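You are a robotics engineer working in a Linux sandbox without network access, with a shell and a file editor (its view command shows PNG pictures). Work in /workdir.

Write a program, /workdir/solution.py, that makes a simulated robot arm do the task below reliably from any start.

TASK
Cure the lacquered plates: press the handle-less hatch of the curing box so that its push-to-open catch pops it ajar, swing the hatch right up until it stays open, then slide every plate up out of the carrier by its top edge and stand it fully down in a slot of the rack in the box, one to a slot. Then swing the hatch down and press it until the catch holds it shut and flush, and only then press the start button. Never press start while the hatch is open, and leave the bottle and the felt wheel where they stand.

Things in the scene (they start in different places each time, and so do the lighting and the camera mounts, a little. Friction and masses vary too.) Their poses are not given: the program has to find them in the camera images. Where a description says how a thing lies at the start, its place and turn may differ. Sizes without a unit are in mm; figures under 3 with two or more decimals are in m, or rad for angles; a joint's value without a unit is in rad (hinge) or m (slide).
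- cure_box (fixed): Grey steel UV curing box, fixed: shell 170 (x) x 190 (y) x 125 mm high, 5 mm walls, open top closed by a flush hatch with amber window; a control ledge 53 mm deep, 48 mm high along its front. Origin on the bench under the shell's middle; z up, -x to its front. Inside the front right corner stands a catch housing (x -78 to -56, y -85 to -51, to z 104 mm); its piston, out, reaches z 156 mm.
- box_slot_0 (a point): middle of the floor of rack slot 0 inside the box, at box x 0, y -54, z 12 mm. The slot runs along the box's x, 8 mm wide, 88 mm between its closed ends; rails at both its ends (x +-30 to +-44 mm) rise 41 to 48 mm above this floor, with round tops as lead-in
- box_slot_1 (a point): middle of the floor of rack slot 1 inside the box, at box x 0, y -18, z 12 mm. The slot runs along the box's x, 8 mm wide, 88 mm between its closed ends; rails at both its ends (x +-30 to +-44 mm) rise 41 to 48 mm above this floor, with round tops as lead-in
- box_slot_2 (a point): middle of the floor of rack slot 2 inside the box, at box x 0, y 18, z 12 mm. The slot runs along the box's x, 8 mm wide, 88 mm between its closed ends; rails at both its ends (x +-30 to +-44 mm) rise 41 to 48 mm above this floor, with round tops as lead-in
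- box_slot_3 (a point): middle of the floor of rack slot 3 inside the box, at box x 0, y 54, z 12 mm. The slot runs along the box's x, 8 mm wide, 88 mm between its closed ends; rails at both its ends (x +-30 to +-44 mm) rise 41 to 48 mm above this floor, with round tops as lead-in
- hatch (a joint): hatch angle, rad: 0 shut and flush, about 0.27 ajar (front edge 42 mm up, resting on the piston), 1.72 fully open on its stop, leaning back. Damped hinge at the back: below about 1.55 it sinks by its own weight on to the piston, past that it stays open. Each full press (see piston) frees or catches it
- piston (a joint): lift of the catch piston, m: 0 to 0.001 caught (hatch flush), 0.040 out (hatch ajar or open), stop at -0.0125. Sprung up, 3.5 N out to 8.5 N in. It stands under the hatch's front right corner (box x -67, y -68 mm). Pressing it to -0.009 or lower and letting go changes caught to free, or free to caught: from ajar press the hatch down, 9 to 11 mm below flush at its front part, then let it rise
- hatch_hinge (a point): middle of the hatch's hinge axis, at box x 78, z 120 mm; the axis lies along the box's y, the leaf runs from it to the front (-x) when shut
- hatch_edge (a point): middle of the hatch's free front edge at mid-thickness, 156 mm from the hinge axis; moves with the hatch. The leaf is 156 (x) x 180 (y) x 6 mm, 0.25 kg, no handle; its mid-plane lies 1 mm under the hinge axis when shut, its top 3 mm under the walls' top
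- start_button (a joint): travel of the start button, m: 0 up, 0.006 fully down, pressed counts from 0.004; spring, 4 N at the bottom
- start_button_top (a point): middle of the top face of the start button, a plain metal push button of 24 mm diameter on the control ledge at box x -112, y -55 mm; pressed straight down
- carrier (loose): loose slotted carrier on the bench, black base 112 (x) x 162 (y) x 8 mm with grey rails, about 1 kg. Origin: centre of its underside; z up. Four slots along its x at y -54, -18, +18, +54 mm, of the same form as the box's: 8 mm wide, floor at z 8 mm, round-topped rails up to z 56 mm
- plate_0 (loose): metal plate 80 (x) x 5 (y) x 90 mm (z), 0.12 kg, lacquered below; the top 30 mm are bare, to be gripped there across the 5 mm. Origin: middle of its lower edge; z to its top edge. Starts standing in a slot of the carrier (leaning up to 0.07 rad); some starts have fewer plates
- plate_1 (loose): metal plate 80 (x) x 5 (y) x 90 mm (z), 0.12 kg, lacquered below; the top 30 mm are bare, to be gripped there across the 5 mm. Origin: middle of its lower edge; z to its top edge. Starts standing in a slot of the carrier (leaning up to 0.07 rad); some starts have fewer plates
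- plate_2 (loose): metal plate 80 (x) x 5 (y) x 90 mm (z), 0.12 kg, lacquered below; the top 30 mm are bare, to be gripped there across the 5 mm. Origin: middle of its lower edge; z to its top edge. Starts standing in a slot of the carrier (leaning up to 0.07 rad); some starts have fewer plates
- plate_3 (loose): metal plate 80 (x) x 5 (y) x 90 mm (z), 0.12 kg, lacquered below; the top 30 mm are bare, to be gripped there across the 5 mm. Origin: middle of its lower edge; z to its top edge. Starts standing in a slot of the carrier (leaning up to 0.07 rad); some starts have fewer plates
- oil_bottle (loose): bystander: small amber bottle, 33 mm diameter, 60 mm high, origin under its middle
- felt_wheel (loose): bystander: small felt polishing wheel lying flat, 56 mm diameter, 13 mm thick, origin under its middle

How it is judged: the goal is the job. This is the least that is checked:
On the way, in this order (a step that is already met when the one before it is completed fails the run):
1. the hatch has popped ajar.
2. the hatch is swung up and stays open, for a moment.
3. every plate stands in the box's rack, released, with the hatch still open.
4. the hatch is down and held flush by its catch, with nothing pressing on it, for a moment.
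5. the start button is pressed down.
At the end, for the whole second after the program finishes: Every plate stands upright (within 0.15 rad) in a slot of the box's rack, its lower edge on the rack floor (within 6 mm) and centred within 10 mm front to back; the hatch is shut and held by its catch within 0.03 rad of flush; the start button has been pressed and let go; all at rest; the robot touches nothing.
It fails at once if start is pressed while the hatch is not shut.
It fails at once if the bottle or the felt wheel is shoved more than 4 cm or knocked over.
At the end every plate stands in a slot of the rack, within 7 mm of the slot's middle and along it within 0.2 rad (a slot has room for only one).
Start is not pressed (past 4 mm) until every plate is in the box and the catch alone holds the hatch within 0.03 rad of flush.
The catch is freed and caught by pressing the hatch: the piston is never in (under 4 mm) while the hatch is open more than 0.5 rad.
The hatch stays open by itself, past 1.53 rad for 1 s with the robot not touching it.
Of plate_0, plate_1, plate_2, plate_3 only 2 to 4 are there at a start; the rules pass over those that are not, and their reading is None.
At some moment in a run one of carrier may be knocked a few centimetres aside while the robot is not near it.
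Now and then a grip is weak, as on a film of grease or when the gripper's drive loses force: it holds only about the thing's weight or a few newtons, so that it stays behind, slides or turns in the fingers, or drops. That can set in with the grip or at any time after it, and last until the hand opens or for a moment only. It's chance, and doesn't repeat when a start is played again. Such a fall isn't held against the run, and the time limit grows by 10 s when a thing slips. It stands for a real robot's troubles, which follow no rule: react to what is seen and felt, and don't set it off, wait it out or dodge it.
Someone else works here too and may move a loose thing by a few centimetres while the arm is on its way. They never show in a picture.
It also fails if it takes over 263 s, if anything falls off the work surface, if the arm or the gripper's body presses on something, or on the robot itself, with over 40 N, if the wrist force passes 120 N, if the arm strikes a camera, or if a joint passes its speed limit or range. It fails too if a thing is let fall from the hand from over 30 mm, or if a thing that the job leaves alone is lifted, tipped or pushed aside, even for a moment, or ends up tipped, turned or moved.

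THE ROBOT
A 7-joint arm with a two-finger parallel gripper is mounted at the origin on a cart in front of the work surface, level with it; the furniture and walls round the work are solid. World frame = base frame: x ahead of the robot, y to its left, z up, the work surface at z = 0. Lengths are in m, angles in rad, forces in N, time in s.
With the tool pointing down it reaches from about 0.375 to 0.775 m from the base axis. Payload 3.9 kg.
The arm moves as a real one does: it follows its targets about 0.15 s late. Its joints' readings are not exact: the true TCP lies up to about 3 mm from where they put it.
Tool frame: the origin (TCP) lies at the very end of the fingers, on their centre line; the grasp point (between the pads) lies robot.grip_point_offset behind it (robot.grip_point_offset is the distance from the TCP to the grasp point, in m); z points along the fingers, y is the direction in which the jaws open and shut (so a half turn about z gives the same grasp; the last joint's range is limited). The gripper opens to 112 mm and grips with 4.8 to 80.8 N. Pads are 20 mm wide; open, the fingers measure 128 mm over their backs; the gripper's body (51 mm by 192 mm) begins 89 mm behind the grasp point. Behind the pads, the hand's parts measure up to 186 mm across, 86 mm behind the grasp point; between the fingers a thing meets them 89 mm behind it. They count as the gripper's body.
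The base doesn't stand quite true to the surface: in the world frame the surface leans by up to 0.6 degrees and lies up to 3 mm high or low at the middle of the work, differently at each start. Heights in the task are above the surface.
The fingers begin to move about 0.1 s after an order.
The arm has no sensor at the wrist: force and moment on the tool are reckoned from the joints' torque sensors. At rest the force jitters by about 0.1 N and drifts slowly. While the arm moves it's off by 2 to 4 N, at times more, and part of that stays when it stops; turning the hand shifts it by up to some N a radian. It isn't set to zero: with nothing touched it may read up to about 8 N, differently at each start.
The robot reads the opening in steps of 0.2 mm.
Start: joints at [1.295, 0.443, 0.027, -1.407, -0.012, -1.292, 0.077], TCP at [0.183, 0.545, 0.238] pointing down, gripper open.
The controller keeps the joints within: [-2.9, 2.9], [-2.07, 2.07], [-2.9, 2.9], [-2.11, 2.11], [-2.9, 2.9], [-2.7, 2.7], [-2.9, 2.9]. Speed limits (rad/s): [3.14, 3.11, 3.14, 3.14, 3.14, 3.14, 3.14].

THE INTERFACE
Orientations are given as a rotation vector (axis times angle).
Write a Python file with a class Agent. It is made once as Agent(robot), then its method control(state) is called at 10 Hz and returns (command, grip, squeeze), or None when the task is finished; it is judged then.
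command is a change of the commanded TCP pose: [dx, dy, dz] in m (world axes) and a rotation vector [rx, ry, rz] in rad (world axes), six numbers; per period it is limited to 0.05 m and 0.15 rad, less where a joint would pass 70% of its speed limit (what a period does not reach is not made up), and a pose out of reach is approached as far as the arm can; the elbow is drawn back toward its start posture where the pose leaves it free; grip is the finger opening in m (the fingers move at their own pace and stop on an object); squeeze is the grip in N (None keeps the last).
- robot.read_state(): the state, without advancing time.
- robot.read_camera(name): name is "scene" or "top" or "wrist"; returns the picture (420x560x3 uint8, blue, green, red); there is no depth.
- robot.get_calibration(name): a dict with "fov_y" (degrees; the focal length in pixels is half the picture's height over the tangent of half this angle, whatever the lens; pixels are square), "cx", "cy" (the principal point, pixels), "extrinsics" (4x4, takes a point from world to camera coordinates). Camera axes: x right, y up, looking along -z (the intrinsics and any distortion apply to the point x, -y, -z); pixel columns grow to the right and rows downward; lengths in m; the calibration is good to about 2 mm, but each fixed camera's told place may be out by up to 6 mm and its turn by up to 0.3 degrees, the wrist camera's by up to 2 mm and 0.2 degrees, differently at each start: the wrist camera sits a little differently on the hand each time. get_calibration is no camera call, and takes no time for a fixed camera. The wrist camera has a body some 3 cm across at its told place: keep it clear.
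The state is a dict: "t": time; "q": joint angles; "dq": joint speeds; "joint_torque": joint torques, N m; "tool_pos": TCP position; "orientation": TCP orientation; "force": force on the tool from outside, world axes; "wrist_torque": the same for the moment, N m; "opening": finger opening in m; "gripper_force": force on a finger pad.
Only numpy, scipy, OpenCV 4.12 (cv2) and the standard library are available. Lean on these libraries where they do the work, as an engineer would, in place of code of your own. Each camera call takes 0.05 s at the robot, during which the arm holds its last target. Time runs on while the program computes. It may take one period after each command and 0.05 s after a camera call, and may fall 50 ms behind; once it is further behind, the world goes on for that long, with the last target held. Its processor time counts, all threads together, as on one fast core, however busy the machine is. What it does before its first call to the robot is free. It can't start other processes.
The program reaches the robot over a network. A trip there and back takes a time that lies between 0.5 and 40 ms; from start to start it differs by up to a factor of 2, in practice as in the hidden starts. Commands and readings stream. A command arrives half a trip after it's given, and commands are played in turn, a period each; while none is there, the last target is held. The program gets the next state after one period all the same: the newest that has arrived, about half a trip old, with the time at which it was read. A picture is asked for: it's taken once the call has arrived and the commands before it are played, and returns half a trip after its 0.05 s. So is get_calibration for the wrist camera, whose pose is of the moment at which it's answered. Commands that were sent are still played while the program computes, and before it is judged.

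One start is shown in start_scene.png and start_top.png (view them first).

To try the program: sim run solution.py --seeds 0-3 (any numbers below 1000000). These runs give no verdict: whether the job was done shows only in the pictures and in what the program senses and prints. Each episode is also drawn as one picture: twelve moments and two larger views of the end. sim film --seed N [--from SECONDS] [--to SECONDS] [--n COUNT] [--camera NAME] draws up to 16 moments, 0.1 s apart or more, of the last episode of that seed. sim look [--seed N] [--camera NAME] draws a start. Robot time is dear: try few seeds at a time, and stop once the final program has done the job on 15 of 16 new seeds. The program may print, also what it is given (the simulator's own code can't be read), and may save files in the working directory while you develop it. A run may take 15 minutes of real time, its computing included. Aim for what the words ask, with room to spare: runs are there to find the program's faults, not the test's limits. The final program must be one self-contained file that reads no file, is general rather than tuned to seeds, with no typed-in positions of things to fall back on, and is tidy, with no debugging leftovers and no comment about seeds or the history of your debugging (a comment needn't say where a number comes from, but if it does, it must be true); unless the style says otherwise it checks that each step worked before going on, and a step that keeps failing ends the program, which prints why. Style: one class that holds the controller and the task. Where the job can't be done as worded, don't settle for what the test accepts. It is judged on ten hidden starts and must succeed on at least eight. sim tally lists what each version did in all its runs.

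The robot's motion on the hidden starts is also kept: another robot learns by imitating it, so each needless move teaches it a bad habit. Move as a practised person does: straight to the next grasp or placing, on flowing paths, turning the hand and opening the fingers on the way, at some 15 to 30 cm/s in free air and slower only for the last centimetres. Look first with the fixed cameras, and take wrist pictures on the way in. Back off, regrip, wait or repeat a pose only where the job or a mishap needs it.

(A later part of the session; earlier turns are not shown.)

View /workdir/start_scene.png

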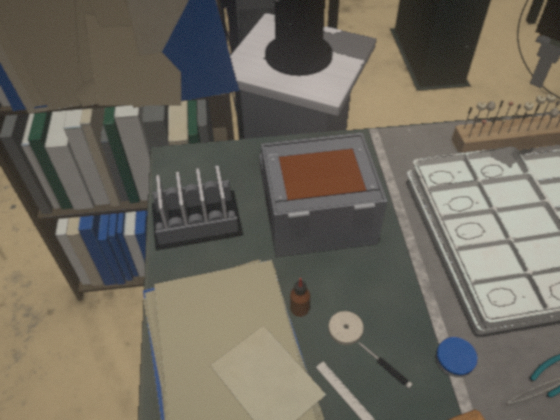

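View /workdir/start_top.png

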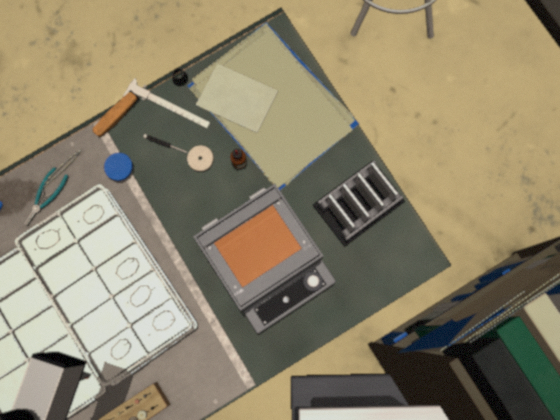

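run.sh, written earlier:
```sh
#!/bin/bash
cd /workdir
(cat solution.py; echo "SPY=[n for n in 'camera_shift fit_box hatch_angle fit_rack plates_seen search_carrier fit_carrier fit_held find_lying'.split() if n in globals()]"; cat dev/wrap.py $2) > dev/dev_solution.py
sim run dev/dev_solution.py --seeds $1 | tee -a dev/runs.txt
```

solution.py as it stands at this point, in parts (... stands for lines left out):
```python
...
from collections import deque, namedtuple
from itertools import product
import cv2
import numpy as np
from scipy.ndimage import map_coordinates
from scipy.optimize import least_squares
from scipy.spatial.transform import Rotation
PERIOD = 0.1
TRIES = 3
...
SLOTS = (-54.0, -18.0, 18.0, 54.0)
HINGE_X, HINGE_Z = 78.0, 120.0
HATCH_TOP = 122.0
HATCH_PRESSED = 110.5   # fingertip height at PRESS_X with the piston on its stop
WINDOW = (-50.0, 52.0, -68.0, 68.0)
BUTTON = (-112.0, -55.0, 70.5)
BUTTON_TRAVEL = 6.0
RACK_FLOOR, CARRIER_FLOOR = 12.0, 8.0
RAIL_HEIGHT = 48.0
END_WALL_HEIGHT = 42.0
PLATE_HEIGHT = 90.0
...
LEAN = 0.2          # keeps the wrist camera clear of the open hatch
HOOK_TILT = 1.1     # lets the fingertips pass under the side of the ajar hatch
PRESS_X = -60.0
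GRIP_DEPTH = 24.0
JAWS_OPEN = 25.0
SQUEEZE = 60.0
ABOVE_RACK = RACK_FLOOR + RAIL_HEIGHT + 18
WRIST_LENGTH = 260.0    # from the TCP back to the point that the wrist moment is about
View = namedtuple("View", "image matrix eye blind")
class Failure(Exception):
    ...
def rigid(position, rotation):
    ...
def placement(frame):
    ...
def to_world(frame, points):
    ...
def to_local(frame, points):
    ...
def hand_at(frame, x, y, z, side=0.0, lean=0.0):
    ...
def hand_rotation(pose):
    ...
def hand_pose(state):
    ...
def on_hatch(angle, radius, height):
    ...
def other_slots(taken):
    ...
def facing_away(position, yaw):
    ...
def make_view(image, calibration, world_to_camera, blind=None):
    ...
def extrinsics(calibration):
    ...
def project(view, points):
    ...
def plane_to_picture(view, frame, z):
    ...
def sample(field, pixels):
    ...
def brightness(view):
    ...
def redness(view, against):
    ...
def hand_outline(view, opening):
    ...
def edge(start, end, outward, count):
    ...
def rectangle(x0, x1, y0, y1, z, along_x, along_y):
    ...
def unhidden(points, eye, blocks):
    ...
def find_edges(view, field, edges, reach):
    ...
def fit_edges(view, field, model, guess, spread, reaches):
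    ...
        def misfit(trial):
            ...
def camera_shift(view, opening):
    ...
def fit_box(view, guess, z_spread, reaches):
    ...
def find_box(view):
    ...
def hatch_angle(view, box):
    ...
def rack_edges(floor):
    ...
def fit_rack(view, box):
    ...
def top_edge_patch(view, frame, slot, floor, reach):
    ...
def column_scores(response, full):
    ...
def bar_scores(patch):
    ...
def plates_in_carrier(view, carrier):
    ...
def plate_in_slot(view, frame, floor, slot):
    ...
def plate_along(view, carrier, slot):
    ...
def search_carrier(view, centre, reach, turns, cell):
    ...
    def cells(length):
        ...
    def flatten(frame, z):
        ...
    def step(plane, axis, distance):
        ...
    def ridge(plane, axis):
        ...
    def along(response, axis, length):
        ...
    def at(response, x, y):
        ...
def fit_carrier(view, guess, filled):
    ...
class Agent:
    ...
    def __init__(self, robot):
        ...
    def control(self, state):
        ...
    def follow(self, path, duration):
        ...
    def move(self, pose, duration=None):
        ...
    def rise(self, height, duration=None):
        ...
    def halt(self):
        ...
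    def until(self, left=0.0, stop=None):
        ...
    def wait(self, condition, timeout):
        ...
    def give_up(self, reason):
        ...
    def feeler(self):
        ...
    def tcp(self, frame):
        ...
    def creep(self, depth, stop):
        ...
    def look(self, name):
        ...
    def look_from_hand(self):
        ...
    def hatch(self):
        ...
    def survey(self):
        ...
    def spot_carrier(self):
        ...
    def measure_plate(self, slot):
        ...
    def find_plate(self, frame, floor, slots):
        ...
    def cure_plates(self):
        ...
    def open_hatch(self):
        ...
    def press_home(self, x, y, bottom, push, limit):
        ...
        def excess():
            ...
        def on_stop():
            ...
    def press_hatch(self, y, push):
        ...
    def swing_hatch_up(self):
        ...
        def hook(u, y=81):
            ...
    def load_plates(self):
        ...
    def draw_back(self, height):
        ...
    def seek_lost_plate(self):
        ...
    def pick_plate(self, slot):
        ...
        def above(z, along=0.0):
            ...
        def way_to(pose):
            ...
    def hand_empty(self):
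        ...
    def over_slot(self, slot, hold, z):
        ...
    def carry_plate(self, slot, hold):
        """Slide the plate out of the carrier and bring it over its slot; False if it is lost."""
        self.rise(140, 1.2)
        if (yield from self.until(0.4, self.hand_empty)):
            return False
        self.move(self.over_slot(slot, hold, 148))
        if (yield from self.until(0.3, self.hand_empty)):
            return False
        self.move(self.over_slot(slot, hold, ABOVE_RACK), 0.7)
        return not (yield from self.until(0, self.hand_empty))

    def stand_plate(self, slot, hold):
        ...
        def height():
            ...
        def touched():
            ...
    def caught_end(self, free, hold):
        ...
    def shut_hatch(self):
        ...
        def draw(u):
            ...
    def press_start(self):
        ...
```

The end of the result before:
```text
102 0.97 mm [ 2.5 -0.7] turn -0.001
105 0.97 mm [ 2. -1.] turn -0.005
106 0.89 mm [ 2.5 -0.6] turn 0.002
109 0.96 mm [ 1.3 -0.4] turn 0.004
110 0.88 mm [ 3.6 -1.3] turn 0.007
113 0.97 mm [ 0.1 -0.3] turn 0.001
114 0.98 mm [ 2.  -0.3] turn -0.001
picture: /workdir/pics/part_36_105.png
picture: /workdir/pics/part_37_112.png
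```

```bash
cd /workdir && cat dev/wrap.py; cat dev/sh.py; ls -lt data | head -20; tail -40 dev/runs.txt
```

View /workdir/pics/part_36_105.png

View /workdir/pics/part_37_112.png

```text

import pickle as _pk, time as _tm, sys as _sys
_Base=Agent
class _Rob:
    def __init__(s,r): s.r=r; s.grip_point_offset=r.grip_point_offset
    def read_state(s): return s.r.read_state()
    def read_camera(s,n): return s.r.read_camera(n)
    def get_calibration(s,n): return s.r.get_calibration(n)
_calls=[];_now=[0]
def _spy(name):
    f=globals()[name]
    def g(*a,**k):
        t=_tm.process_time();r=f(*a,**k)
        _calls.append((name,_now[0],[tuple(x) if isinstance(x,View) else (x.copy() if hasattr(x,'copy') else x) for x in a],r,_tm.process_time()-t));return r
    globals()[name]=g
for _n in SPY: _spy(_n)
class Agent(_Base):
    def __init__(s,robot):
        s._log=[];s._views=[]
        s._id='%05d'%int(abs(robot.get_calibration('top')['extrinsics'][0,3])*1e7%1e5)
        print('id',s._id)
        super().__init__(robot)
    def _stack(s):
        g=s.job;o=[]
        while g is not None and g.gi_frame is not None:
            o.append('%s:%d'%(g.gi_code.co_name,g.gi_frame.f_lineno));g=g.gi_yieldfrom
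        return o
    def look(s,n):
        v=super().look(n);s._views.append((n,s.state['t'],tuple(v),s.state));return v
    def look_from_hand(s):
        v=super().look_from_hand();s._views.append(('wrist',s.state['t'],tuple(v),s.state));return v
    def control(s,st):
        _now[0]=st['t']
        try: r=super().control(st)
        except Exception:
            import traceback;print(traceback.format_exc());r=None
        s._log.append(dict(st,target=s.target.copy(),grip=s.grip,where=s._stack(),box=s.box,carrier=s.carrier))
        if r is None:
            _pk.dump(dict(log=s._log,views=s._views[:45],calls=_calls if len(s._views)<45 else [],he=s.tool_to_camera,lens=s.lens),open('/workdir/data/run_%s.pkl'%s._id,'wb'))
        return r
import sys,pickle;sys.path.insert(0,'/workdir')
from solution import *
np.set_printoptions(precision=1,suppress=True,linewidth=190)
def ld(i): return pickle.load(open('/workdir/data/run_%s.pkl'%i,'rb'))
def calls(d):
  with np.printoptions(precision=3):
    for n,t,a,r,dt in d['calls']: print('%.2f'%t,n,str(r).replace('np.float64','').replace('np.int64',''),'%.3f'%dt)
def trace(d,t0=0,t1=999):
  for l in d['log']:
    if t0<=l['t']<=t1:
      b=l['box'];Rz=placement(b)[:3,:3]
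      print('%.2f'%l['t'],to_local(b,l['tool_pos']*1e3),to_local(b,l['target'][:3]),'F',l['force']@Rz,'o%.1f g%.1f'%(l['opening']*1e3,l['gripper_force']),' '.join(l['where'][-3:-1]))
def dots(im,v,pts,k,col=(255,255,0)):
  for q in project(v,pts).reshape(-1,2):cv2.circle(im,tuple(np.round((q+.5)*k-.5).astype(int)),1,col,-1)
def car_pts(): return np.concatenate([rectangle(-56,56,-81,81,8,14,14),rectangle(44,48,-70,70,56,2,14),rectangle(-48,-44,-70,70,56,2,14)]+[rectangle(-40,40,y-2.5,y+2.5,98,10,2) for y in SLOTS])[:,0]
def mont(I,n=3,f='/workdir/m.png'):
  I=I+[I[0]*0]*(-len(I)%n);cv2.imwrite(f,np.vstack([np.hstack(I[k:k+n]) for k in range(0,len(I),n)]))
if __name__=='__main__':
  d=ld(sys.argv[1]);calls(d)
  if len(sys.argv)>2: trace(d,float(sys.argv[2]),float(sys.argv[3]))
total 359516
-rw-r--r-- 1 agent agent 25762800 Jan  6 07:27 run_67485.pkl
-rw-r--r-- 1 agent agent 23844632 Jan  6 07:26 run_53553.pkl
-rw-r--r-- 1 agent agent 22066374 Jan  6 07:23 run_35785.pkl
-rw-r--r-- 1 agent agent 24739035 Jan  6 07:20 jam.pkl
-rw-r--r-- 1 agent agent 18131059 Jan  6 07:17 run_27105.pkl
-rw-r--r-- 1 agent agent 11388645 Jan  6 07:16 run_96946.pkl
-rw-r--r-- 1 agent agent 11395692 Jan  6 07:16 run_63249.pkl
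-rw-r--r-- 1 agent agent 11396399 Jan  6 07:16 run_21471.pkl
-rw-r--r-- 1 agent agent 11392836 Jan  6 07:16 run_60056.pkl
-rw-r--r-- 1 agent agent 21959191 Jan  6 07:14 run_03993.pkl
-rw-r--r-- 1 agent agent 18145753 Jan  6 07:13 run_08832.pkl
-rw-r--r-- 1 agent agent 21961979 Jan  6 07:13 run_74606.pkl
-rw-r--r-- 1 agent agent 21961359 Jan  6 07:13 run_52851.pkl
-rw-r--r-- 1 agent agent 10510497 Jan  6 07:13 run_69139.pkl
-rw-r--r-- 1 agent agent 21956322 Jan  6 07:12 run_51550.pkl
-rw-r--r-- 1 agent agent 18143713 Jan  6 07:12 run_90229.pkl
-rw-r--r-- 1 agent agent 18139316 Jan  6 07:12 run_29482.pkl
-rw-r--r-- 1 agent agent  7705286 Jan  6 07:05 run_51550b.pkl
-rw-r--r-- 1 agent agent 22039338 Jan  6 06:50 ex1.pkl
    placed at 1.3 8.9 75 [-6.3  0.5 66.7]
    button at [-113.70274797  -55.43637772   64.71189715]
seed 4: ran (52.93 s, 0.19 s of it while the program computed)
  peaks (forces smoothed over 0.04 s; joint_speed as a share of its limit): {'wrist_N': 84.42, 'joint_speed': 0.37}
  printed:
    id 67485
    placed at 36.3 66.6 75 [ 7.8  0.5 66.7]
    end 43.534080312644726
    placed at 1.2 10.4 75 [ 7.8  0.5 66.7]
    placed at 32.7 28.3 75 [-3.1  0.7 66.6]
    end -60.19274539445703
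    placed at 31.6 19.9 75 [-3.1  0.7 66.6]
    end -41.37526970061623
    placed at 33.5 12.2 75 [-3.1  0.7 66.6]
    end -30.69623378881695
    placed at 1.1 6.4 75 [-3.1  0.7 66.6]
    placed at 36.4 63.4 75 [11.4  1.1 66.4]
    end 46.17834050485192
    placed at 1.6 16.7 75 [11.4  1.1 66.4]
    button at [-113.6054561   -55.46414459   64.67772135]
seed 1 drawn, picture: /workdir/pics/film_44_1.png
seed 4 drawn, picture: /workdir/pics/film_44_4.png
2 run
seed 3: ran (46.31 s, 0.28 s of it while the program computed)
  peaks (forces smoothed over 0.04 s; joint_speed as a share of its limit): {'wrist_N': 25.43, 'joint_speed': 0.42}; upsets: ['carrier knocked at 36.5 s']
  printed:
    id 53553
    found 12.5583 [0, 1, 2] []
    found 18.1167 [0, 1] [2]
    found 30.1583 [0] [2, 1]
seed 4: ran (51.73 s, 0.38 s of it while the program computed)
  peaks (forces smoothed over 0.04 s; joint_speed as a share of its limit): {'wrist_N': 28.37, 'joint_speed': 0.37}
  printed:
    id 67485
    found 15.9667 [1, 2, 3] []
    found 21.525 [1, 2] [2]
    found 33.075 [1] [2, 1]
seed 3 drawn, picture: /workdir/pics/film_46_3.png
seed 4 drawn, picture: /workdir/pics/film_46_4.png
2 run
```

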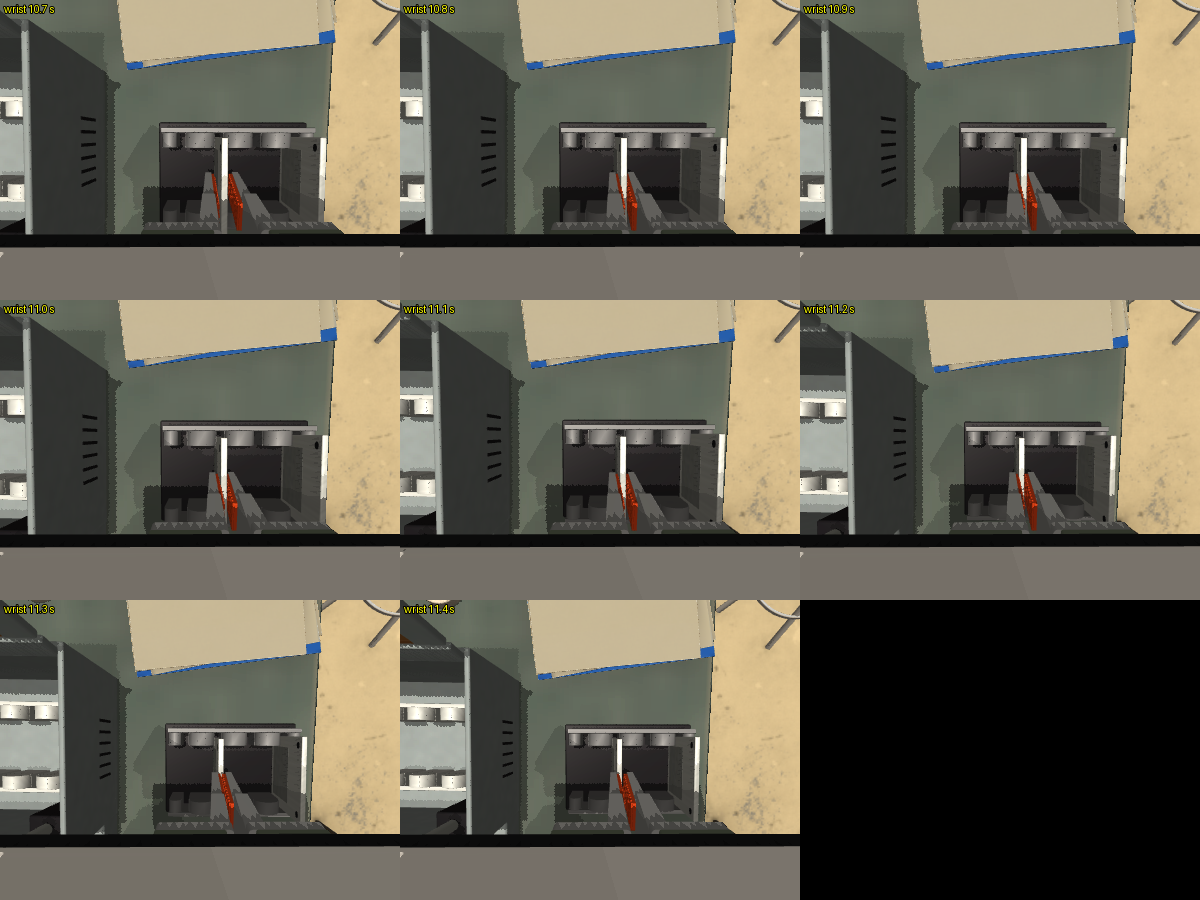

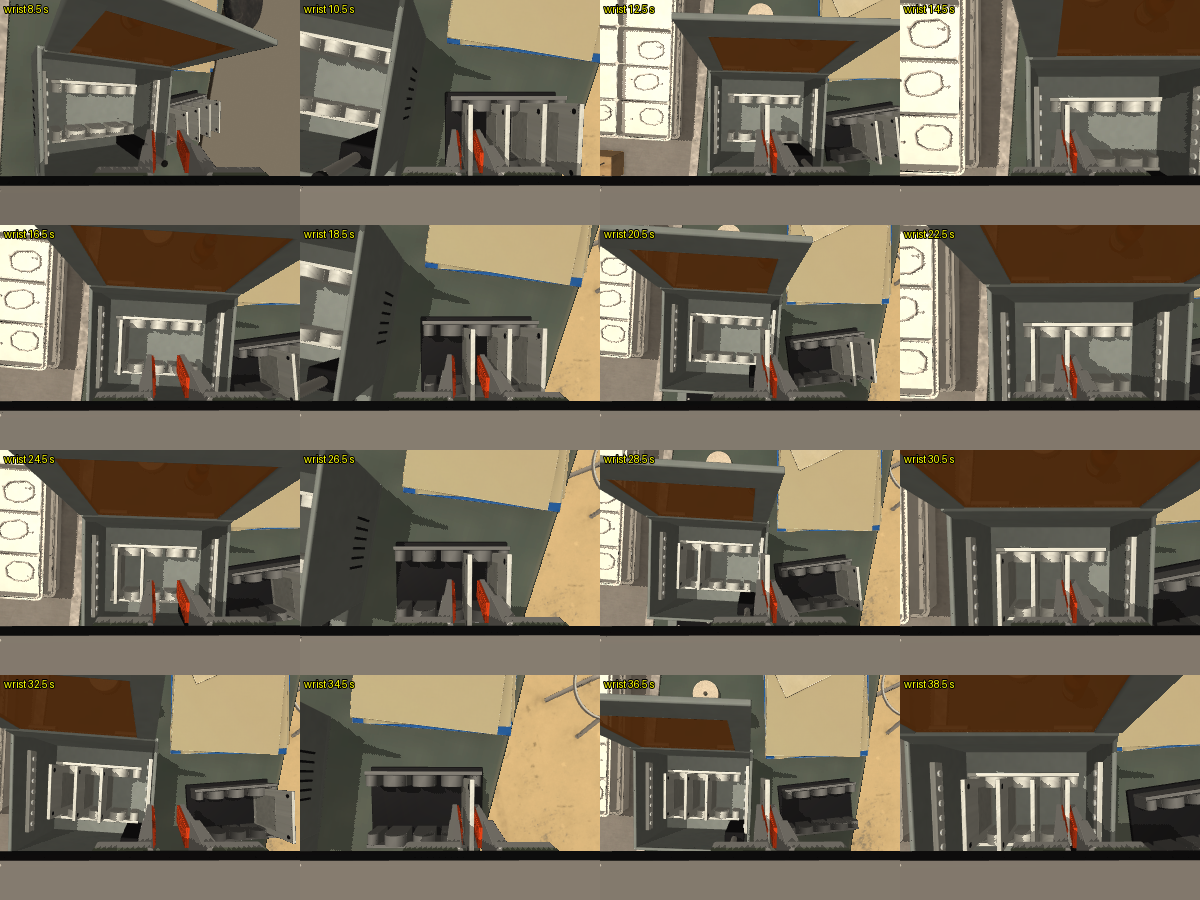

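```bash
cd /workdir/dev && cat > lat.py <<'E'
from sh import *
for i in sys.argv[1:]:
    d=ld(i);L=d['log']
    ks=[k for k in range(1,len(L)) if any('carry_plate' in w for w in L[k]['where']) and not any('carry_plate' in w for w in L[k-1]['where'])]
    for k in ks:
        c=L[k]['carrier'];R=placement(c)[:3,:3]
        y0=min(SLOTS,key=lambda s:abs(s-to_local(c,L[k]['target'][:3])[1]))
        S=L[k-14:k+10]
        print(i,'t%.1f'%L[k]['t'],'slot',y0)
        print('  z ',np.array([to_local(c,l['tool_pos']*1e3)[2] for l in S]).round(0))
        print('  y ',np.array([to_local(c,l['tool_pos']*1e3)[1]-y0 for l in S]))
        print('  mr',np.array([(hand_pose(l)[4])*1e3 for l in S]))
        print('  Fy',np.array([((l['force']-L[k-5]['force'])@R)[1] for l in S]))
E
python3 lat.py 03993 74606 52851
```

```text
03993 t10.7 slot 54.0
  z  [166. 153. 144. 134. 123. 120. 115. 107.  98.  88.  81.  76.  75.  75.  75.  75.  75.  75.  79.  91. 107. 123. 141. 159.]
  y  [40.6 22.4  8.4  0.3 -0.7  0.3  0.7  0.6  0.3  0.2  0.3  0.3  0.3  0.2  0.2  0.3  0.3  0.6  1.4  1.5  1.4  1.7  1.7  1.6]
  mr [164.6  97.5  48.7  21.8   4.3   2.5   1.4   0.7   0.3   0.1  -0.1  -0.1  -0.    0.1   0.1  -0.   -0.   -0.8  -3.6  -4.3  -4.2  -5.1  -5.4  -5.4]
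  Fy [-1.5 -1.7 -1.8 -2.6 -0.8 -1.2 -0.7 -1.5 -0.4  0.  -0.8 -0.7 -0.7 -1.  -1.2 -1.  -0.9 -1.1 -2.8 -2.3 -2.6 -2.6 -1.4 -1.5]
03993 t18.1 slot 18.0
  z  [158. 150. 141. 132. 123. 120. 115. 107.  98.  88.  81.  76.  75.  75.  75.  75.  75.  75.  79.  91. 107. 124. 141. 159.]
  y  [43.9 23.5  9.   2.2  0.1  0.2  0.3  0.3  0.3  0.3  0.3  0.3  0.3  0.3  0.4  0.5  0.4  0.9  1.5  1.3  1.   1.1  1.1  0.9]
  mr [ 1.6  2.8  3.3  2.5  1.1  0.9  0.7  0.4  0.1 -0.1 -0.3 -0.3 -0.2 -0.2 -0.5 -0.7 -0.8 -2.2 -4.  -3.7 -3.1 -3.3 -3.5 -3.4]
  Fy [-0.8 -0.5 -1.3 -2.  -0.4 -0.7 -0.7 -1.7 -1.2  0.  -0.1 -0.3  0.3  0.3  0.3  0.2  0.2 -0.2  0.   0.3 -1.4  0.4 -0.  -0.1]
03993 t25.4 slot -18.0
  z  [159. 150. 141. 132. 124. 121. 116. 107.  98.  88.  81.  76.  75.  75.  75.  75.  75.  75.  79.  91. 107. 124. 141. 160.]
  y  [43.  23.1  9.3  2.5 -0.  -0.2  0.1  0.2  0.3  0.3  0.3  0.3  0.3  0.3  0.5  0.5  0.5  0.9  1.6  1.5  1.1  1.1  1.   0.9]
  mr [ 3.1  3.5  3.5  2.3  1.6  1.7  1.3  0.8  0.3 -0.1 -0.3 -0.4 -0.3 -0.4 -0.7 -1.  -1.3 -2.2 -3.9 -3.8 -3.  -3.  -3.1 -2.9]
  Fy [ 0.9 -0.1  0.6  1.6  1.2  0.7  0.2  1.2  0.8  0.   1.   1.   1.2  1.2  0.9  0.8  0.8  1.1  0.3  1.5  1.6  0.4  1.6  1.3]
03993 t32.9 slot -54.0
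  z  [156. 148. 139. 129. 122. 120. 117. 109.  99.  89.  81.  77.  75.  75.  75.  75.  75.  75.  79.  91. 107. 123. 141. 159.]
  y  [14.4  3.3 -1.6 -0.8  2.2  2.   1.4  1.1  0.3 -0.4 -0.1  0.2  0.1  0.1  0.2  0.2  0.2  0.9  2.6  2.2  1.4  0.7  0.5  0.7]
  mr [ 6.   6.1  5.1  2.7 -0.   1.3  2.8  2.1  1.2  0.5 -0.3 -0.5 -0.3  0.1  0.  -0.  -0.1 -2.  -7.1 -6.6 -5.4 -4.9 -4.8 -4.5]
  Fy [-0.4 -1.2 -0.3 -0.5 -0.3 -0.6 -0.1 -0.5 -1.   0.   0.4 -0.  -0.1  0.2  0.2  0.1  0.3 -0.1 -0.5  1.  -0.1 -2.2 -0.  -1.7]
74606 t10.8 slot 54.0
  z  [152. 140. 133. 125. 121. 116. 108.  98.  89.  81.  77.  75.  75.  75.  75.  75.  75.  75.  79.  90. 105. 122. 139. 157.]
  y  [21.9  8.1 -0.3 -2.6 -1.3 -0.6 -0.   0.8  0.8  0.5  0.3  0.2  0.2  0.3  0.3  0.3  0.4  0.5  0.7  0.7  0.6  0.4  0.4  0.6]
  mr [102.4  51.4  22.2   5.5   2.6   1.6   1.2   0.5   0.    0.    0.1   0.1   0.   -0.2  -0.3  -0.4  -0.5  -1.   -2.   -2.3  -2.9  -3.3  -3.3  -3.2]
  Fy [-2.1 -2.6 -2.5 -2.2 -2.3 -2.  -1.6 -1.6 -1.3  0.  -1.5 -1.7 -2.1 -1.9 -1.8 -1.8 -1.8 -1.4 -1.5 -2.8 -2.4 -1.9 -1.8 -1.5]
74606 t18.3 slot 18.0
  z  [152. 143. 133. 122. 120. 115. 107.  98.  89.  81.  77.  75.  75.  75.  75.  75.  75.  75.  79.  90. 106. 122. 139. 157.]
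  y  [26.3 11.8  2.5 -0.3  0.3  0.4  0.3  0.3  0.2  0.2  0.2  0.2  0.2  0.3  0.4  0.4  0.4  0.6  0.9  0.9  0.9  0.5  0.4  0.6]
  mr [-0.7 -0.2  1.   0.8  0.6  0.4  0.2  0.  -0.  -0.1 -0.1  0.  -0.  -0.2 -0.4 -0.5 -0.6 -1.6 -2.6 -3.  -3.6 -3.5 -3.4 -3.3]
  Fy [ 0.5  1.4 -0.1  1.3  1.9  2.2  1.6  1.   0.6  0.   1.9  1.4  1.5  1.2  1.2  1.3  1.3  1.   0.5  1.5  0.9  0.4  0.4  0.9]
74606 t25.7 slot -18.0
  z  [152. 143. 133. 123. 120. 115. 108.  98.  89.  81.  77.  75.  75.  75.  75.  75.  75.  75.  78.  90. 105. 121. 139. 157.]
  y  [26.2 11.3  1.8 -1.  -0.2  0.2  0.3  0.3  0.3  0.3  0.3  0.2  0.3  0.4  0.5  0.4  0.5  0.6  1.1  1.1  1.   0.7  0.5  0.7]
  mr [-0.2  0.8  1.8  1.2  0.7  0.6  0.4  0.1 -0.  -0.2 -0.2 -0.1 -0.1 -0.4 -0.6 -0.8 -1.1 -1.8 -3.3 -3.6 -3.9 -4.1 -4.  -3.8]
  Fy [0.9 0.4 0.1 1.5 1.5 1.5 2.2 1.8 1.  0.  1.7 1.1 1.1 1.1 1.2 1.2 1.3 1.  0.7 1.1 0.5 2.3 1.  0.4]
74606 t33.2 slot -54.0
  z  [150. 142. 134. 123. 120. 115. 108.  98.  89.  81.  77.  75.  75.  75.  75.  75.  75.  75.  78.  89. 105. 121. 139. 157.]
  y  [27.  11.7  1.6 -0.6  0.1  0.3  0.3  0.3  0.3  0.3  0.3  0.3  0.3  0.5  0.6  0.6  0.6  0.6  1.5  1.3  1.   1.   0.5  0.5]
  mr [-0.3  1.   3.2  1.3  0.9  1.   0.8  0.1 -0.2 -0.3 -0.4 -0.3 -0.4 -0.8 -1.1 -1.5 -1.9 -1.7 -4.1 -3.9 -3.6 -4.2 -4.1 -3.8]
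  Fy [-1.2 -0.2 -0.4 -0.9 -0.9 -0.4  0.  -0.3 -0.9  0.  -0.9 -0.3 -0.5 -0.2 -0.3 -0.5 -0.6 -0.7 -0.   1.  -0.7  0.3 -0.3 -0.8]
52851 t10.5 slot 54.0
  z  [157. 144. 133. 125. 123. 120. 114. 107.  98.  88.  81.  76.  75.  75.  75.  75.  75.  75.  79.  92. 107. 124. 141. 159.]
  y  [27.7 14.   5.8  3.6  4.1  3.8  2.4  0.5  0.1  0.2  0.3  0.3  0.2  0.1  0.2  0.2  0.2  0.9  2.4  2.1  1.1  0.6  0.5  0.7]
  mr [95.9 47.8 21.   5.9  3.1  1.6  1.   1.5  0.6 -0.  -0.4 -0.5 -0.2  0.1  0.1 -0.  -0.  -2.2 -6.5 -6.5 -5.5 -5.1 -5.  -4.7]
  Fy [-2.6 -3.2 -2.4 -0.4 -0.5 -0.8 -0.2 -0.9  0.1  0.  -0.5 -2.6 -2.2 -1.8 -1.3 -1.7 -1.7 -2.6 -3.5 -2.2 -1.8 -1.8 -2.2 -2.5]
52851 t18.0 slot 18.0
  z  [158. 150. 141. 132. 125. 122. 116. 107.  98.  88.  81.  76.  75.  75.  75.  75.  75.  75.  79.  92. 107. 124. 141. 159.]
  y  [42.8 24.3 10.4  2.8 -0.4 -0.8 -0.4 -0.1  0.1  0.2  0.3  0.3  0.2  0.2  0.4  0.4  0.3  1.   2.1  1.9  1.4  1.3  0.5  0.4]
  mr [ 5.8  3.9  3.8  3.2  2.5  3.   2.1  1.3  0.5 -0.1 -0.5 -0.7 -0.4 -0.2 -0.5 -0.7 -1.  -2.9 -5.6 -5.7 -4.6 -4.8 -4.5 -4. ]
  Fy [1.1 1.6 1.3 2.5 1.6 0.5 1.3 1.9 1.6 0.  1.  1.4 1.4 1.4 1.1 1.1 0.8 0.5 0.9 1.  1.  3.2 1.9 1.4]
52851 t25.6 slot -18.0
  z  [159. 150. 141. 131. 124. 122. 116. 108.  98.  88.  81.  76.  75.  75.  75.  75.  75.  75.  79.  91. 107. 124. 141. 160.]
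  y  [42.1 24.3 10.3  3.2  0.1 -0.9 -0.7 -0.3 -0.1  0.1  0.3  0.3  0.2  0.3  0.4  0.4  0.4  1.   2.3  2.1  1.4  1.2  1.3  1.1]
  mr [ 8.7  5.9  5.4  3.6  2.3  3.7  3.   1.8  0.8  0.  -0.5 -0.7 -0.5 -0.3 -0.6 -0.9 -1.3 -2.7 -6.  -5.8 -4.1 -3.9 -4.1 -3.9]
  Fy [ 1.1  1.3  1.3  0.9  1.   1.3  0.9  0.9  0.8  0.  -0.7  0.1  0.  -0.1 -0.1 -0.2 -0.1 -0.3 -0.7  2.7  1.8  0.5  0.4  2.1]
52851 t32.9 slot -54.0
  z  [159. 150. 140. 132. 123. 120. 115. 107.  97.  88.  81.  76.  75.  75.  75.  75.  75.  75.  79.  91. 107. 124. 142. 160.]
  y  [21.6  8.5  0.4 -3.1 -1.2 -0.8 -0.5 -0.1  0.1  0.3  0.3  0.3  0.3  0.2  0.4  0.4  0.4  1.   2.5  2.1  1.3  1.2  1.2  1.1]
  mr [ 9.6  6.4  4.9  4.9  1.7  1.9  2.   1.3  0.2 -0.4 -0.8 -0.8 -0.5 -0.4 -0.5 -0.8 -0.9 -3.  -6.4 -6.  -4.  -3.7 -3.8 -3.6]
  Fy [ 0.4 -0.7 -0.8 -0.5  0.1  0.4 -0.9  0.5 -0.4  0.   1.   0.1 -0.1  0.3 -0.5  0.5  0.5 -0.7 -1.3  0.7  1.2 -0.3  1.  -0.1]
```

```bash
cd /workdir && cp solution.py dev/v14.py && python3 - <<'E'
s=open('solution.py').read()
s=s.replace('''        self.rise(140, 1.2)
''','''        # A brisk start would make the arm swerve and drag the carrier along.
        self.follow(lambda u: [0, 0, 140 * u ** 1.5, 0, 0, 0], 1.6)
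''')
open('solution.py','w').write(s)
E
dev/run.sh 102,110; sim tally | tail -2
```

```text
seed 102: ran (40.26 s, 0.13 s of it while the program computed)
  peaks (forces smoothed over 0.04 s; joint_speed as a share of its limit): {'wrist_N': 30.78, 'joint_speed': 0.44}
  printed:
    id 51408
seed 110: ran (44.38 s, 0.28 s of it while the program computed)
  peaks (forces smoothed over 0.04 s; joint_speed as a share of its limit): {'wrist_N': 31.93, 'joint_speed': 0.52}; upsets: ['carrier knocked at 38.3 s']
  printed:
    id 59751
seed 102 drawn, picture: /workdir/pics/film_64_102.png
seed 110 drawn, picture: /workdir/pics/film_64_110.png
2 run
version 15, dev/dev_solution.py: 2 runs, on seeds 102,110; peak wrist force 32 N, highest fall 0 mm, largest shift of a thing to be left alone 40 mm
The program as it stands hasn't run.
```

```bash
cd /workdir/dev && python3 lat.py 51408 59751; python3 sh.py 51408 | grep -E "fit_carrier|plate_in"; python3 sh.py 59751 | grep -E "fit_carrier|plate_in"
```

```text
51408 t10.3 slot 54.0
  z  [155. 144. 133. 124. 122. 120. 115. 107.  98.  88.  81.  76.  75.  75.  75.  75.  75.  75.  75.  76.  83.  93. 105. 118.]
  y  [22.   8.1  0.2 -1.8 -0.7  0.   0.3  0.3  0.2  0.2  0.3  0.3  0.2  0.1  0.1  0.2  0.2  0.2  0.4  1.7  2.   1.8  0.6 -0.5]
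  mr [96.1 48.3 21.1  5.7  3.   1.9  1.3  0.7  0.3 -0.1 -0.3 -0.4 -0.2  0.1  0.2  0.1  0.1  0.1 -0.4 -4.2 -5.6 -5.1 -3.7 -2. ]
  Fy [-0.2 -0.7 -1.9 -1.1 -1.1 -0.8 -0.3  0.2 -0.   0.   1.1  1.2  1.   0.6  0.5  0.7  0.7  0.7  0.3 -2.1 -1.2 -0.8 -0.9 -0.6]
51408 t18.1 slot 18.0
  z  [158. 150. 141. 132. 124. 122. 116. 108.  98.  88.  81.  76.  75.  75.  75.  75.  75.  75.  75.  76.  82.  92. 104. 117.]
  y  [46.7 26.5 11.   2.5 -0.5 -1.1 -0.7 -0.2  0.1  0.2  0.2  0.3  0.2  0.2  0.3  0.4  0.4  0.4  0.4  1.4  1.5  1.3  0.9  0.7]
  mr [ 6.4  5.1  5.1  4.1  2.4  3.   2.3  1.3  0.6  0.1 -0.3 -0.4 -0.2 -0.1 -0.4 -0.6 -0.8 -1.1 -1.5 -4.1 -4.4 -4.  -3.1 -2.8]
  Fy [ 0.6 -0.1 -0.2 -0.6  0.8  0.8  0.4 -0.1  1.4  0.   0.4  0.6  0.9  0.5  0.3  0.5  0.6  0.7 -0.2 -2.2  0.4  0.5  0.5  0.9]
51408 t25.9 slot -18.0
  z  [159. 150. 141. 132. 124. 122. 117. 108.  98.  88.  81.  76.  75.  75.  75.  75.  75.  75.  75.  75.  81.  92. 104. 117.]
  y  [47.1 27.2 11.8  3.6  0.6 -0.3 -0.6 -0.2 -0.   0.1  0.2  0.3  0.2  0.2  0.4  0.4  0.4  0.4  0.4  1.7  2.   1.5  1.   0.8]
  mr [ 8.5  6.5  6.1  4.5  2.1  3.   3.2  1.8  0.8  0.1 -0.3 -0.5 -0.3 -0.3 -0.6 -0.8 -1.1 -1.5 -1.4 -4.7 -5.1 -4.1 -2.9 -2.4]
  Fy [-0.1 -0.7 -1.  -2.5 -1.3 -0.   0.   1.6  0.   0.  -0.1 -1.1 -0.   0.1 -0.3 -0.3 -0.3 -0.7 -0.4 -2.3 -2.5 -1.1  0.1  0.2]
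59751 t10.7 slot 54.0
  z  [155. 143. 133. 125. 123. 119. 114. 107.  98.  89.  81.  77.  75.  75.  75.  75.  75.  75.  75.  76.  83.  93. 105. 117.]
  y  [22.3  9.   1.5 -0.6  0.4  1.3  1.4  0.5 -0.3 -0.   0.1  0.2  0.1  0.1  0.1  0.1  0.1  0.2  0.5  2.   1.7  1.5  0.4 -0.5]
  mr [95.4 48.1 21.   6.2  3.2  1.2  0.2  0.8  1.5  0.4 -0.1 -0.3 -0.1  0.2  0.1  0.  -0.  -0.1 -1.2 -5.4 -5.  -4.7 -3.3 -1.1]
  Fy [-0.2 -1.3 -1.   0.4  0.7 -0.2  0.8  0.8 -0.5  0.  -0.5 -0.6 -0.2 -0.6 -0.6 -0.8 -0.9 -1.  -0.9 -1.6 -0.8 -0.4  0.4 -0.3]
59751 t14.5 slot 54.0
  z  [149. 143. 134. 127. 121. 119. 114. 107.  97.  88.  81.  76.  75.  75.  75.  75.  75.  75.  75.  76.  83.  93. 105. 118.]
  y  [-0.2 -0.6 -0.7 -0.2  0.  -0.1 -0.   0.   0.1  0.2  0.3  0.3  0.2  0.1  0.1  0.1  0.1  0.1  0.4  1.9  2.2  1.6  0.1 -0.2]
  mr [ 3.9  5.2  4.4  2.1  0.7  1.   0.9  0.6  0.1 -0.3 -0.6 -0.6 -0.3  0.1  0.2  0.2  0.2  0.2 -0.6 -5.  -6.2 -5.8 -3.4 -2. ]
  Fy [-0.5  0.4  0.5 -0.5 -0.6 -0.6 -0.8 -0.   0.8  0.   0.1  0.4  0.   0.   0.1 -0.3 -0.3 -0.2 -0.6 -2.8 -0.8  0.4  0.   0.2]
59751 t22.2 slot 18.0
  z  [158. 150. 141. 133. 125. 121. 115. 107.  98.  88.  81.  76.  75.  75.  75.  75.  75.  75.  75.  76.  83.  93. 105. 118.]
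  y  [44.9 25.4 10.5  1.6 -1.4 -0.9 -0.5 -0.1  0.1  0.2  0.3  0.3  0.2  0.1  0.2  0.2  0.1  0.1  0.4  1.9  2.   1.7  1.  -0.1]
  mr [ 6.3  5.2  5.1  5.6  3.9  2.5  1.9  1.2  0.4 -0.1 -0.5 -0.7 -0.3  0.1  0.  -0.1 -0.1 -0.2 -1.  -5.2 -5.6 -5.1 -4.  -2.3]
  Fy [-0.9 -0.9 -0.9 -1.4  0.6 -0.5 -0.9 -1.   1.3  0.   0.2  0.5  0.5  0.5  0.4  0.5  0.5  0.5  0.3 -1.5 -1.4 -0.7  0.4 -1.6]
59751 t30.0 slot -18.0
  z  [158. 150. 141. 133. 125. 122. 116. 107.  98.  88.  81.  76.  75.  75.  75.  75.  75.  75.  75.  76.  83.  93. 105. 117.]
  y  [44.6 25.7 10.8  2.5 -0.8 -1.2 -0.7 -0.2 -0.   0.2  0.3  0.3  0.2  0.1  0.2  0.2  0.2  0.2  0.4  1.9  2.   1.6  1.1  0.7]
  mr [ 8.7  6.3  6.1  5.4  3.7  3.8  2.7  1.6  0.7 -0.  -0.5 -0.7 -0.3  0.  -0.1 -0.2 -0.4 -0.5 -1.3 -5.2 -5.5 -4.8 -3.6 -2.9]
  Fy [-0.3 -0.9 -1.3 -1.4 -1.  -0.3 -1.  -0.4 -1.1  0.  -0.8  0.3  0.8  0.4  0.7  0.8  0.9  0.8 -0.  -2.3 -1.1 -1.  -0.3 -0.5]
9.08 fit_carrier [572.527  59.27   -1.733   0.522] 0.008
15.51 plate_in_slot 0.7433272983002314 0.000
16.94 fit_carrier [571.621  59.736  -1.732   0.523] 0.016
23.27 plate_in_slot 0.7244400627762468 0.001
24.69 fit_carrier [571.715  59.606  -1.732   0.524] 0.004
31.02 plate_in_slot 0.730536612822076 0.002
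9.47 fit_carrier [562.306  63.761  -1.26    0.617] 0.008
12.53 plate_in_slot 0.003949715209519307 0.004
12.53 plate_in_slot 0.9844971890343004 0.000
13.25 fit_carrier [562.47   63.719  -1.259   0.62 ] 0.012
19.63 plate_in_slot 0.5934676065890611 0.002
21.07 fit_carrier [561.607  64.33   -1.259   0.62 ] 0.012
27.38 plate_in_slot 0.7620918475967664 0.002
28.81 fit_carrier [561.056  64.617  -1.258   0.62 ] 0.004
35.14 plate_in_slot 0.7192757480196852 0.004
```

```bash
cd /workdir/dev && cat > rad.py <<'E'
from sh import *
for i in sys.argv[1:]:
    d=ld(i);L=d['log']
    ks=[k for k in range(1,len(L)) if any('carry_plate' in w for w in L[k]['where']) and not any('carry_plate' in w for w in L[k-1]['where'])]
    k=ks[-1]
    p=L[k]['target'];b=np.arctan2(p[1],p[0]);f=np.r_[p[:3],b]
    S=L[k-1:k+10];P=np.array([to_local(f,l['tool_pos']*1e3) for l in S])
    A=np.array([(Rotation.from_rotvec(l['orientation'])*hand_rotation(p).inv()).as_rotvec()@placement(f)[:3,:3] for l in S])*1e3
    print(i,'r %.0f yaw-bearing %.2f'%(np.hypot(*p[:2]),p[3]-b),'slot y',[round(float(to_local(L[k]['carrier'],l['tool_pos']*1e3)[1]-to_local(L[k]['carrier'],p[:3])[1]),1) for l in S])
    print('  z  ',P[:,2]);print('  rad',P[:,0]);print('  tan',P[:,1]);print('  pit',A[:,1])
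E
python3 rad.py 51408 59751 03993 74606 52851 08832 90229 29482 27105 53553 67485
```

```text
51408 r 584 yaw-bearing 0.45 slot y [0.2, 0.4, 0.4, 0.4, 0.4, 0.4, 1.7, 2.0, 1.5, 1.0, 0.8]
  z   [ 0.7  0.6  0.6  0.5  0.5  0.5  1.2  7.3 17.8 30.  43.2]
  rad [ 0.3  0.3  0.3  0.4  0.4  0.4 -2.4 -3.4 -1.9 -0.7 -0. ]
  tan [0.4 0.6 0.6 0.6 0.7 0.6 0.8 0.5 0.7 0.8 0.8]
  pit [-1.4 -1.5 -1.6 -1.6 -1.5 -1.3  6.2  8.6  5.   1.8  0.1]
59751 r 574 yaw-bearing 0.53 slot y [0.1, 0.2, 0.2, 0.2, 0.2, 0.4, 1.9, 2.0, 1.6, 1.1, 0.7]
  z   [ 0.7  0.6  0.6  0.6  0.6  0.6  1.9  8.6 18.6 30.3 43.3]
  rad [ 0.3  0.3  0.3  0.3  0.3  0.1 -2.8 -2.9 -1.8 -0.6  0. ]
  tan [0.3 0.4 0.4 0.4 0.4 0.5 0.5 0.6 0.9 0.9 0.8]
  pit [-1.3 -1.5 -1.5 -1.5 -1.5 -0.6  6.9  7.2  4.6  1.8  0.3]
03993 r 560 yaw-bearing 0.42 slot y [0.1, 0.2, 0.2, 0.2, 0.9, 2.6, 2.2, 1.4, 0.7, 0.5, 0.7]
  z   [-0.6 -0.7 -0.7 -0.7 -0.7  3.6 15.8 31.5 47.9 65.5 83.6]
  rad [ 0.2  0.3  0.3  0.3 -1.  -4.  -2.5 -0.8 -0.6 -0.5 -0.3]
  tan [0.2 0.3 0.3 0.3 0.5 1.1 1.3 1.2 0.5 0.4 0.7]
  pit [-1.4 -1.6 -1.7 -1.7  1.9 10.   7.3  3.2  2.3  2.1  1.6]
74606 r 558 yaw-bearing 0.26 slot y [0.5, 0.6, 0.6, 0.6, 0.6, 1.5, 1.3, 1.0, 1.0, 0.5, 0.5]
  z   [-0.9 -0.9 -0.9 -0.9 -0.9  2.1 13.9 29.7 45.9 63.3 81.5]
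  rad [ 0.2  0.3  0.4  0.4 -0.  -4.1 -2.9 -1.  -0.6 -0.4 -0.3]
  tan [0.6 0.7 0.7 0.7 0.6 0.5 0.5 0.8 0.9 0.4 0.5]
  pit [-1.4 -1.5 -1.5 -1.5 -0.1 10.2  8.1  3.5  2.5  2.3  1.8]
52851 r 597 yaw-bearing 0.55 slot y [0.2, 0.4, 0.4, 0.4, 1.0, 2.5, 2.1, 1.3, 1.2, 1.2, 1.1]
  z   [-0.7 -0.8 -0.8 -0.8 -0.8  3.4 15.7 31.8 48.4 66.  84.1]
  rad [ 0.2  0.3  0.3  0.4 -0.7 -3.8 -2.6 -1.  -0.5 -0.4 -0.3]
  tan [0.4 0.6 0.6 0.6 0.8 0.6 0.9 1.  1.1 1.2 1.1]
  pit [-1.3 -1.5 -1.5 -1.6  1.7  9.6  7.3  3.1  1.6  1.4  1. ]
08832 r 612 yaw-bearing 0.60 slot y [0.3, 0.3, 0.3, 0.3, 0.7, 2.4, 2.2, 1.5, 1.2, 1.1, 1.0]
  z   [-0.8 -0.8 -0.8 -0.8 -0.8  2.5 14.3 30.3 47.1 64.5 82.7]
  rad [ 0.3  0.3  0.3  0.4 -0.2 -3.3 -2.7 -1.3 -0.7 -0.6 -0.5]
  tan [0.5 0.6 0.6 0.6 0.7 0.6 0.8 0.9 0.9 0.9 0.8]
  pit [-1.4 -1.4 -1.4 -1.4  0.3  8.7  7.7  3.9  1.9  1.7  1.2]
90229 r 599 yaw-bearing 0.56 slot y [0.2, 0.2, 0.2, 0.2, 0.5, 2.2, 2.2, 1.6, 1.4, 1.4, 1.2]
  z   [-0.7 -0.8 -0.8 -0.8 -0.8  2.2 13.8 29.9 46.6 64.1 82.2]
  rad [ 0.3  0.4  0.4  0.4  0.1 -3.3 -2.9 -1.4 -0.7 -0.6 -0.5]
  tan [0.5 0.5 0.5 0.5 0.7 0.6 0.8 1.  1.1 1.2 1.2]
  pit [-1.5 -1.6 -1.6 -1.6 -0.5  8.4  8.2  4.3  2.3  2.2  1.7]
29482 r 621 yaw-bearing 0.52 slot y [0.5, 0.8, 0.8, 0.7, 0.9, 2.0, 1.8, 1.0, 0.7, 0.6, 0.9]
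  z   [-0.7 -0.9 -1.  -1.  -1.   2.6 14.8 31.3 48.3 65.9 84. ]
  rad [ 0.3  0.2  0.3  0.4 -0.1 -3.3 -2.9 -1.3 -0.7 -0.6 -0.6]
  tan [0.8 1.  1.1 1.  1.  0.4 0.5 0.4 0.4 0.3 0.6]
  pit [-1.4 -1.4 -1.3 -1.2  0.5  8.6  8.   3.5  1.6  1.4  0.9]
27105 r 601 yaw-bearing 0.51 slot y [0.4, 0.6, 0.6, 0.5, 2.2, 2.1, 1.5, 1.1, 1.0, 0.9, 0.7]
  z   [-1.9 -2.1 -2.1 -2.2 -0.5  9.6 24.8 41.2 57.8 74.9 91.6]
  rad [ 0.3  0.2  0.2  0.3 -3.3 -3.1 -1.5 -0.6 -0.4 -0.3 -0.4]
  tan [0.6 0.8 0.9 0.8 0.7 0.7 0.8 0.9 0.9 0.8 0.6]
  pit [-1.4 -1.4 -1.3 -1.   8.4  8.5  4.5  1.7  1.3  0.9  0.4]
53553 r 585 yaw-bearing 0.42 slot y [0.2, 0.2, 0.2, 0.3, 1.9, 2.5, 2.0, 1.8, 1.6, 1.0, 0.9]
  z   [-1.9 -1.9 -2.  -2.  -0.3  9.5 24.6 40.8 57.4 74.5 91.1]
  rad [ 0.2  0.3  0.3  0.2 -2.9 -3.1 -1.5 -0.6 -0.5 -0.3 -0.3]
  tan [0.3 0.4 0.4 0.4 0.7 1.3 1.5 1.7 1.5 0.9 0.8]
  pit [-1.4 -1.5 -1.6 -1.3  7.1  8.7  4.9  2.3  1.9  1.6  1.1]
67485 r 576 yaw-bearing 0.29 slot y [0.2, 0.2, 0.2, 0.3, 1.4, 2.1, 1.7, 1.7, 1.9, 1.2, 1.1]
  z   [-1.9 -1.9 -1.9 -2.  -0.2  9.5 24.5 40.5 57.1 74.2 90.8]
  rad [ 0.3  0.3  0.3  0.2 -2.6 -3.2 -1.6 -0.8 -0.7 -0.6 -0.5]
  tan [0.3 0.3 0.3 0.3 0.7 1.2 1.3 1.6 1.7 1.1 1. ]
  pit [-1.4 -1.6 -1.6 -1.3  6.4  8.9  5.2  3.   2.8  2.4  1.9]
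```

```bash
cd /workdir && cp dev/v14.py solution.py && python3 - <<'E'
s=open('solution.py').read()
s=s.replace('''        self.rise(140, 1.2)
''','''        # The arm dips toward its base as it starts up, which would drag the carrier: steer outward.
        outward = self.goal[:2] / np.linalg.norm(self.goal[:2])
        self.move(self.goal + np.r_[2.2 * outward, 0, 0, 0, 0], 0.2)
        self.rise(140, 1.2)
''')
open('solution.py','w').write(s)
E
dev/run.sh 102,106; sim tally | tail -2; cd dev; python3 lat.py 51408;  python3 rad.py 51408; python3 sh.py 51408 | grep -E "fit_carrier"
```

```text
seed 102: ran (39.1 s, 0.17 s of it while the program computed)
  peaks (forces smoothed over 0.04 s; joint_speed as a share of its limit): {'wrist_N': 30.84, 'joint_speed': 0.44}
  printed:
    id 51408
seed 106: ran (40.36 s, 0.23 s of it while the program computed)
  peaks (forces smoothed over 0.04 s; joint_speed as a share of its limit): {'wrist_N': 26.19, 'joint_speed': 0.47}
  printed:
    id 22846
seed 102 drawn, picture: /workdir/pics/film_66_102.png
seed 106 drawn, picture: /workdir/pics/film_66_106.png
2 run
version 16, dev/dev_solution.py: 2 runs, on seeds 102,106; peak wrist force 31 N, highest fall 0 mm, largest shift of a thing to be left alone 1 mm
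The program as it stands hasn't run.
51408 t10.4 slot 54.0
  z  [155. 144. 133. 124. 122. 120. 115. 107.  98.  88.  81.  76.  75.  75.  75.  75.  75.  77.  86. 101. 117. 134. 151. 167.]
  y  [22.   8.1  0.1 -1.8 -0.7 -0.   0.2  0.3  0.2  0.2  0.3  0.3  0.2  0.1  0.1  0.2  0.3  1.4  1.5  1.2  0.4 -0.4 -0.5 -0.2]
  mr [96.1 48.3 21.1  5.7  3.   1.9  1.3  0.7  0.3 -0.1 -0.4 -0.4 -0.2  0.1  0.2  0.1 -0.2 -4.7 -6.1 -5.5 -5.3 -5.  -4.9 -4.7]
  Fy [-1.6 -1.1 -1.5 -1.6 -0.9 -1.  -0.1  0.1 -0.5  0.   0.4  0.7  0.6  0.5  0.2  0.6  0.2 -2.5 -1.1 -0.5 -0.   0.8 -1.2 -1.4]
51408 t17.7 slot 18.0
  z  [158. 150. 141. 132. 124. 122. 116. 108.  98.  88.  81.  76.  75.  75.  75.  75.  75.  77.  86. 101. 117. 134. 151. 168.]
  y  [47.1 26.9 11.3  2.9 -0.1 -0.7 -0.5 -0.1  0.1  0.2  0.3  0.3  0.2  0.2  0.3  0.4  0.5  1.3  1.   0.5  0.4  0.4  0.3 -0.2]
  mr [ 6.5  5.2  5.1  4.1  2.4  3.   2.4  1.3  0.6  0.1 -0.3 -0.4 -0.2 -0.2 -0.4 -0.6 -1.3 -5.  -5.4 -4.2 -4.2 -4.5 -4.6 -4. ]
  Fy [-0.8 -1.3 -0.7 -1.5 -0.7 -0.7 -1.1 -1.2 -1.   0.  -1.2 -0.9  0.  -0.  -0.1 -0.1 -1.  -2.1 -1.   0.1  0.5 -0.7  0.8 -0.3]
51408 t25.1 slot -18.0
  z  [159. 150. 141. 132. 124. 122. 117. 108.  98.  88.  81.  76.  75.  75.  75.  75.  75.  76.  86. 101. 118. 134. 151. 168.]
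  y  [47.4 27.5 12.   3.8  0.7 -0.1 -0.5 -0.2 -0.   0.1  0.2  0.3  0.2  0.3  0.4  0.4  0.5  1.5  1.   0.3  0.1  0.1 -0.  -0.2]
  mr [ 8.6  6.5  6.2  4.5  2.1  3.   3.2  1.8  0.8  0.1 -0.3 -0.5 -0.3 -0.3 -0.6 -0.9 -1.6 -5.7 -5.5 -3.9 -3.4 -3.6 -3.5 -3.2]
  Fy [ 0.9 -0.5 -0.2  0.2 -0.4  0.6  1.4  0.8  0.7  0.  -1.2 -1.  -0.4 -0.1  0.1  0.2 -0.7  0.2  0.2  2.4  0.9  0.7  0.   0.4]
51408 r 586 yaw-bearing 0.45 slot y [0.7, 0.9, 0.9, 1.0, 2.0, 1.5, 0.8, 0.5, 0.5, 0.5, 0.3]
  z   [-1.9 -2.  -2.  -2.  -0.3  9.6 24.7 40.9 57.6 74.6 91.3]
  rad [-0.8 -0.8 -0.8 -0.8 -3.1 -1.9 -0.   0.8  1.   1.2  1.2]
  tan [0.4 0.6 0.6 0.7 0.7 0.8 0.8 1.  1.1 1.1 0.9]
  pit [-1.4 -1.5 -1.5 -1.   8.7  8.5  4.2  1.7  1.2  0.8  0.3]
9.12 fit_carrier [572.508  59.306  -1.727   0.522] 0.012
16.58 fit_carrier [571.876  59.437  -1.726   0.521] 0.008
23.93 fit_carrier [572.105  59.176  -1.726   0.522] 0.008
```

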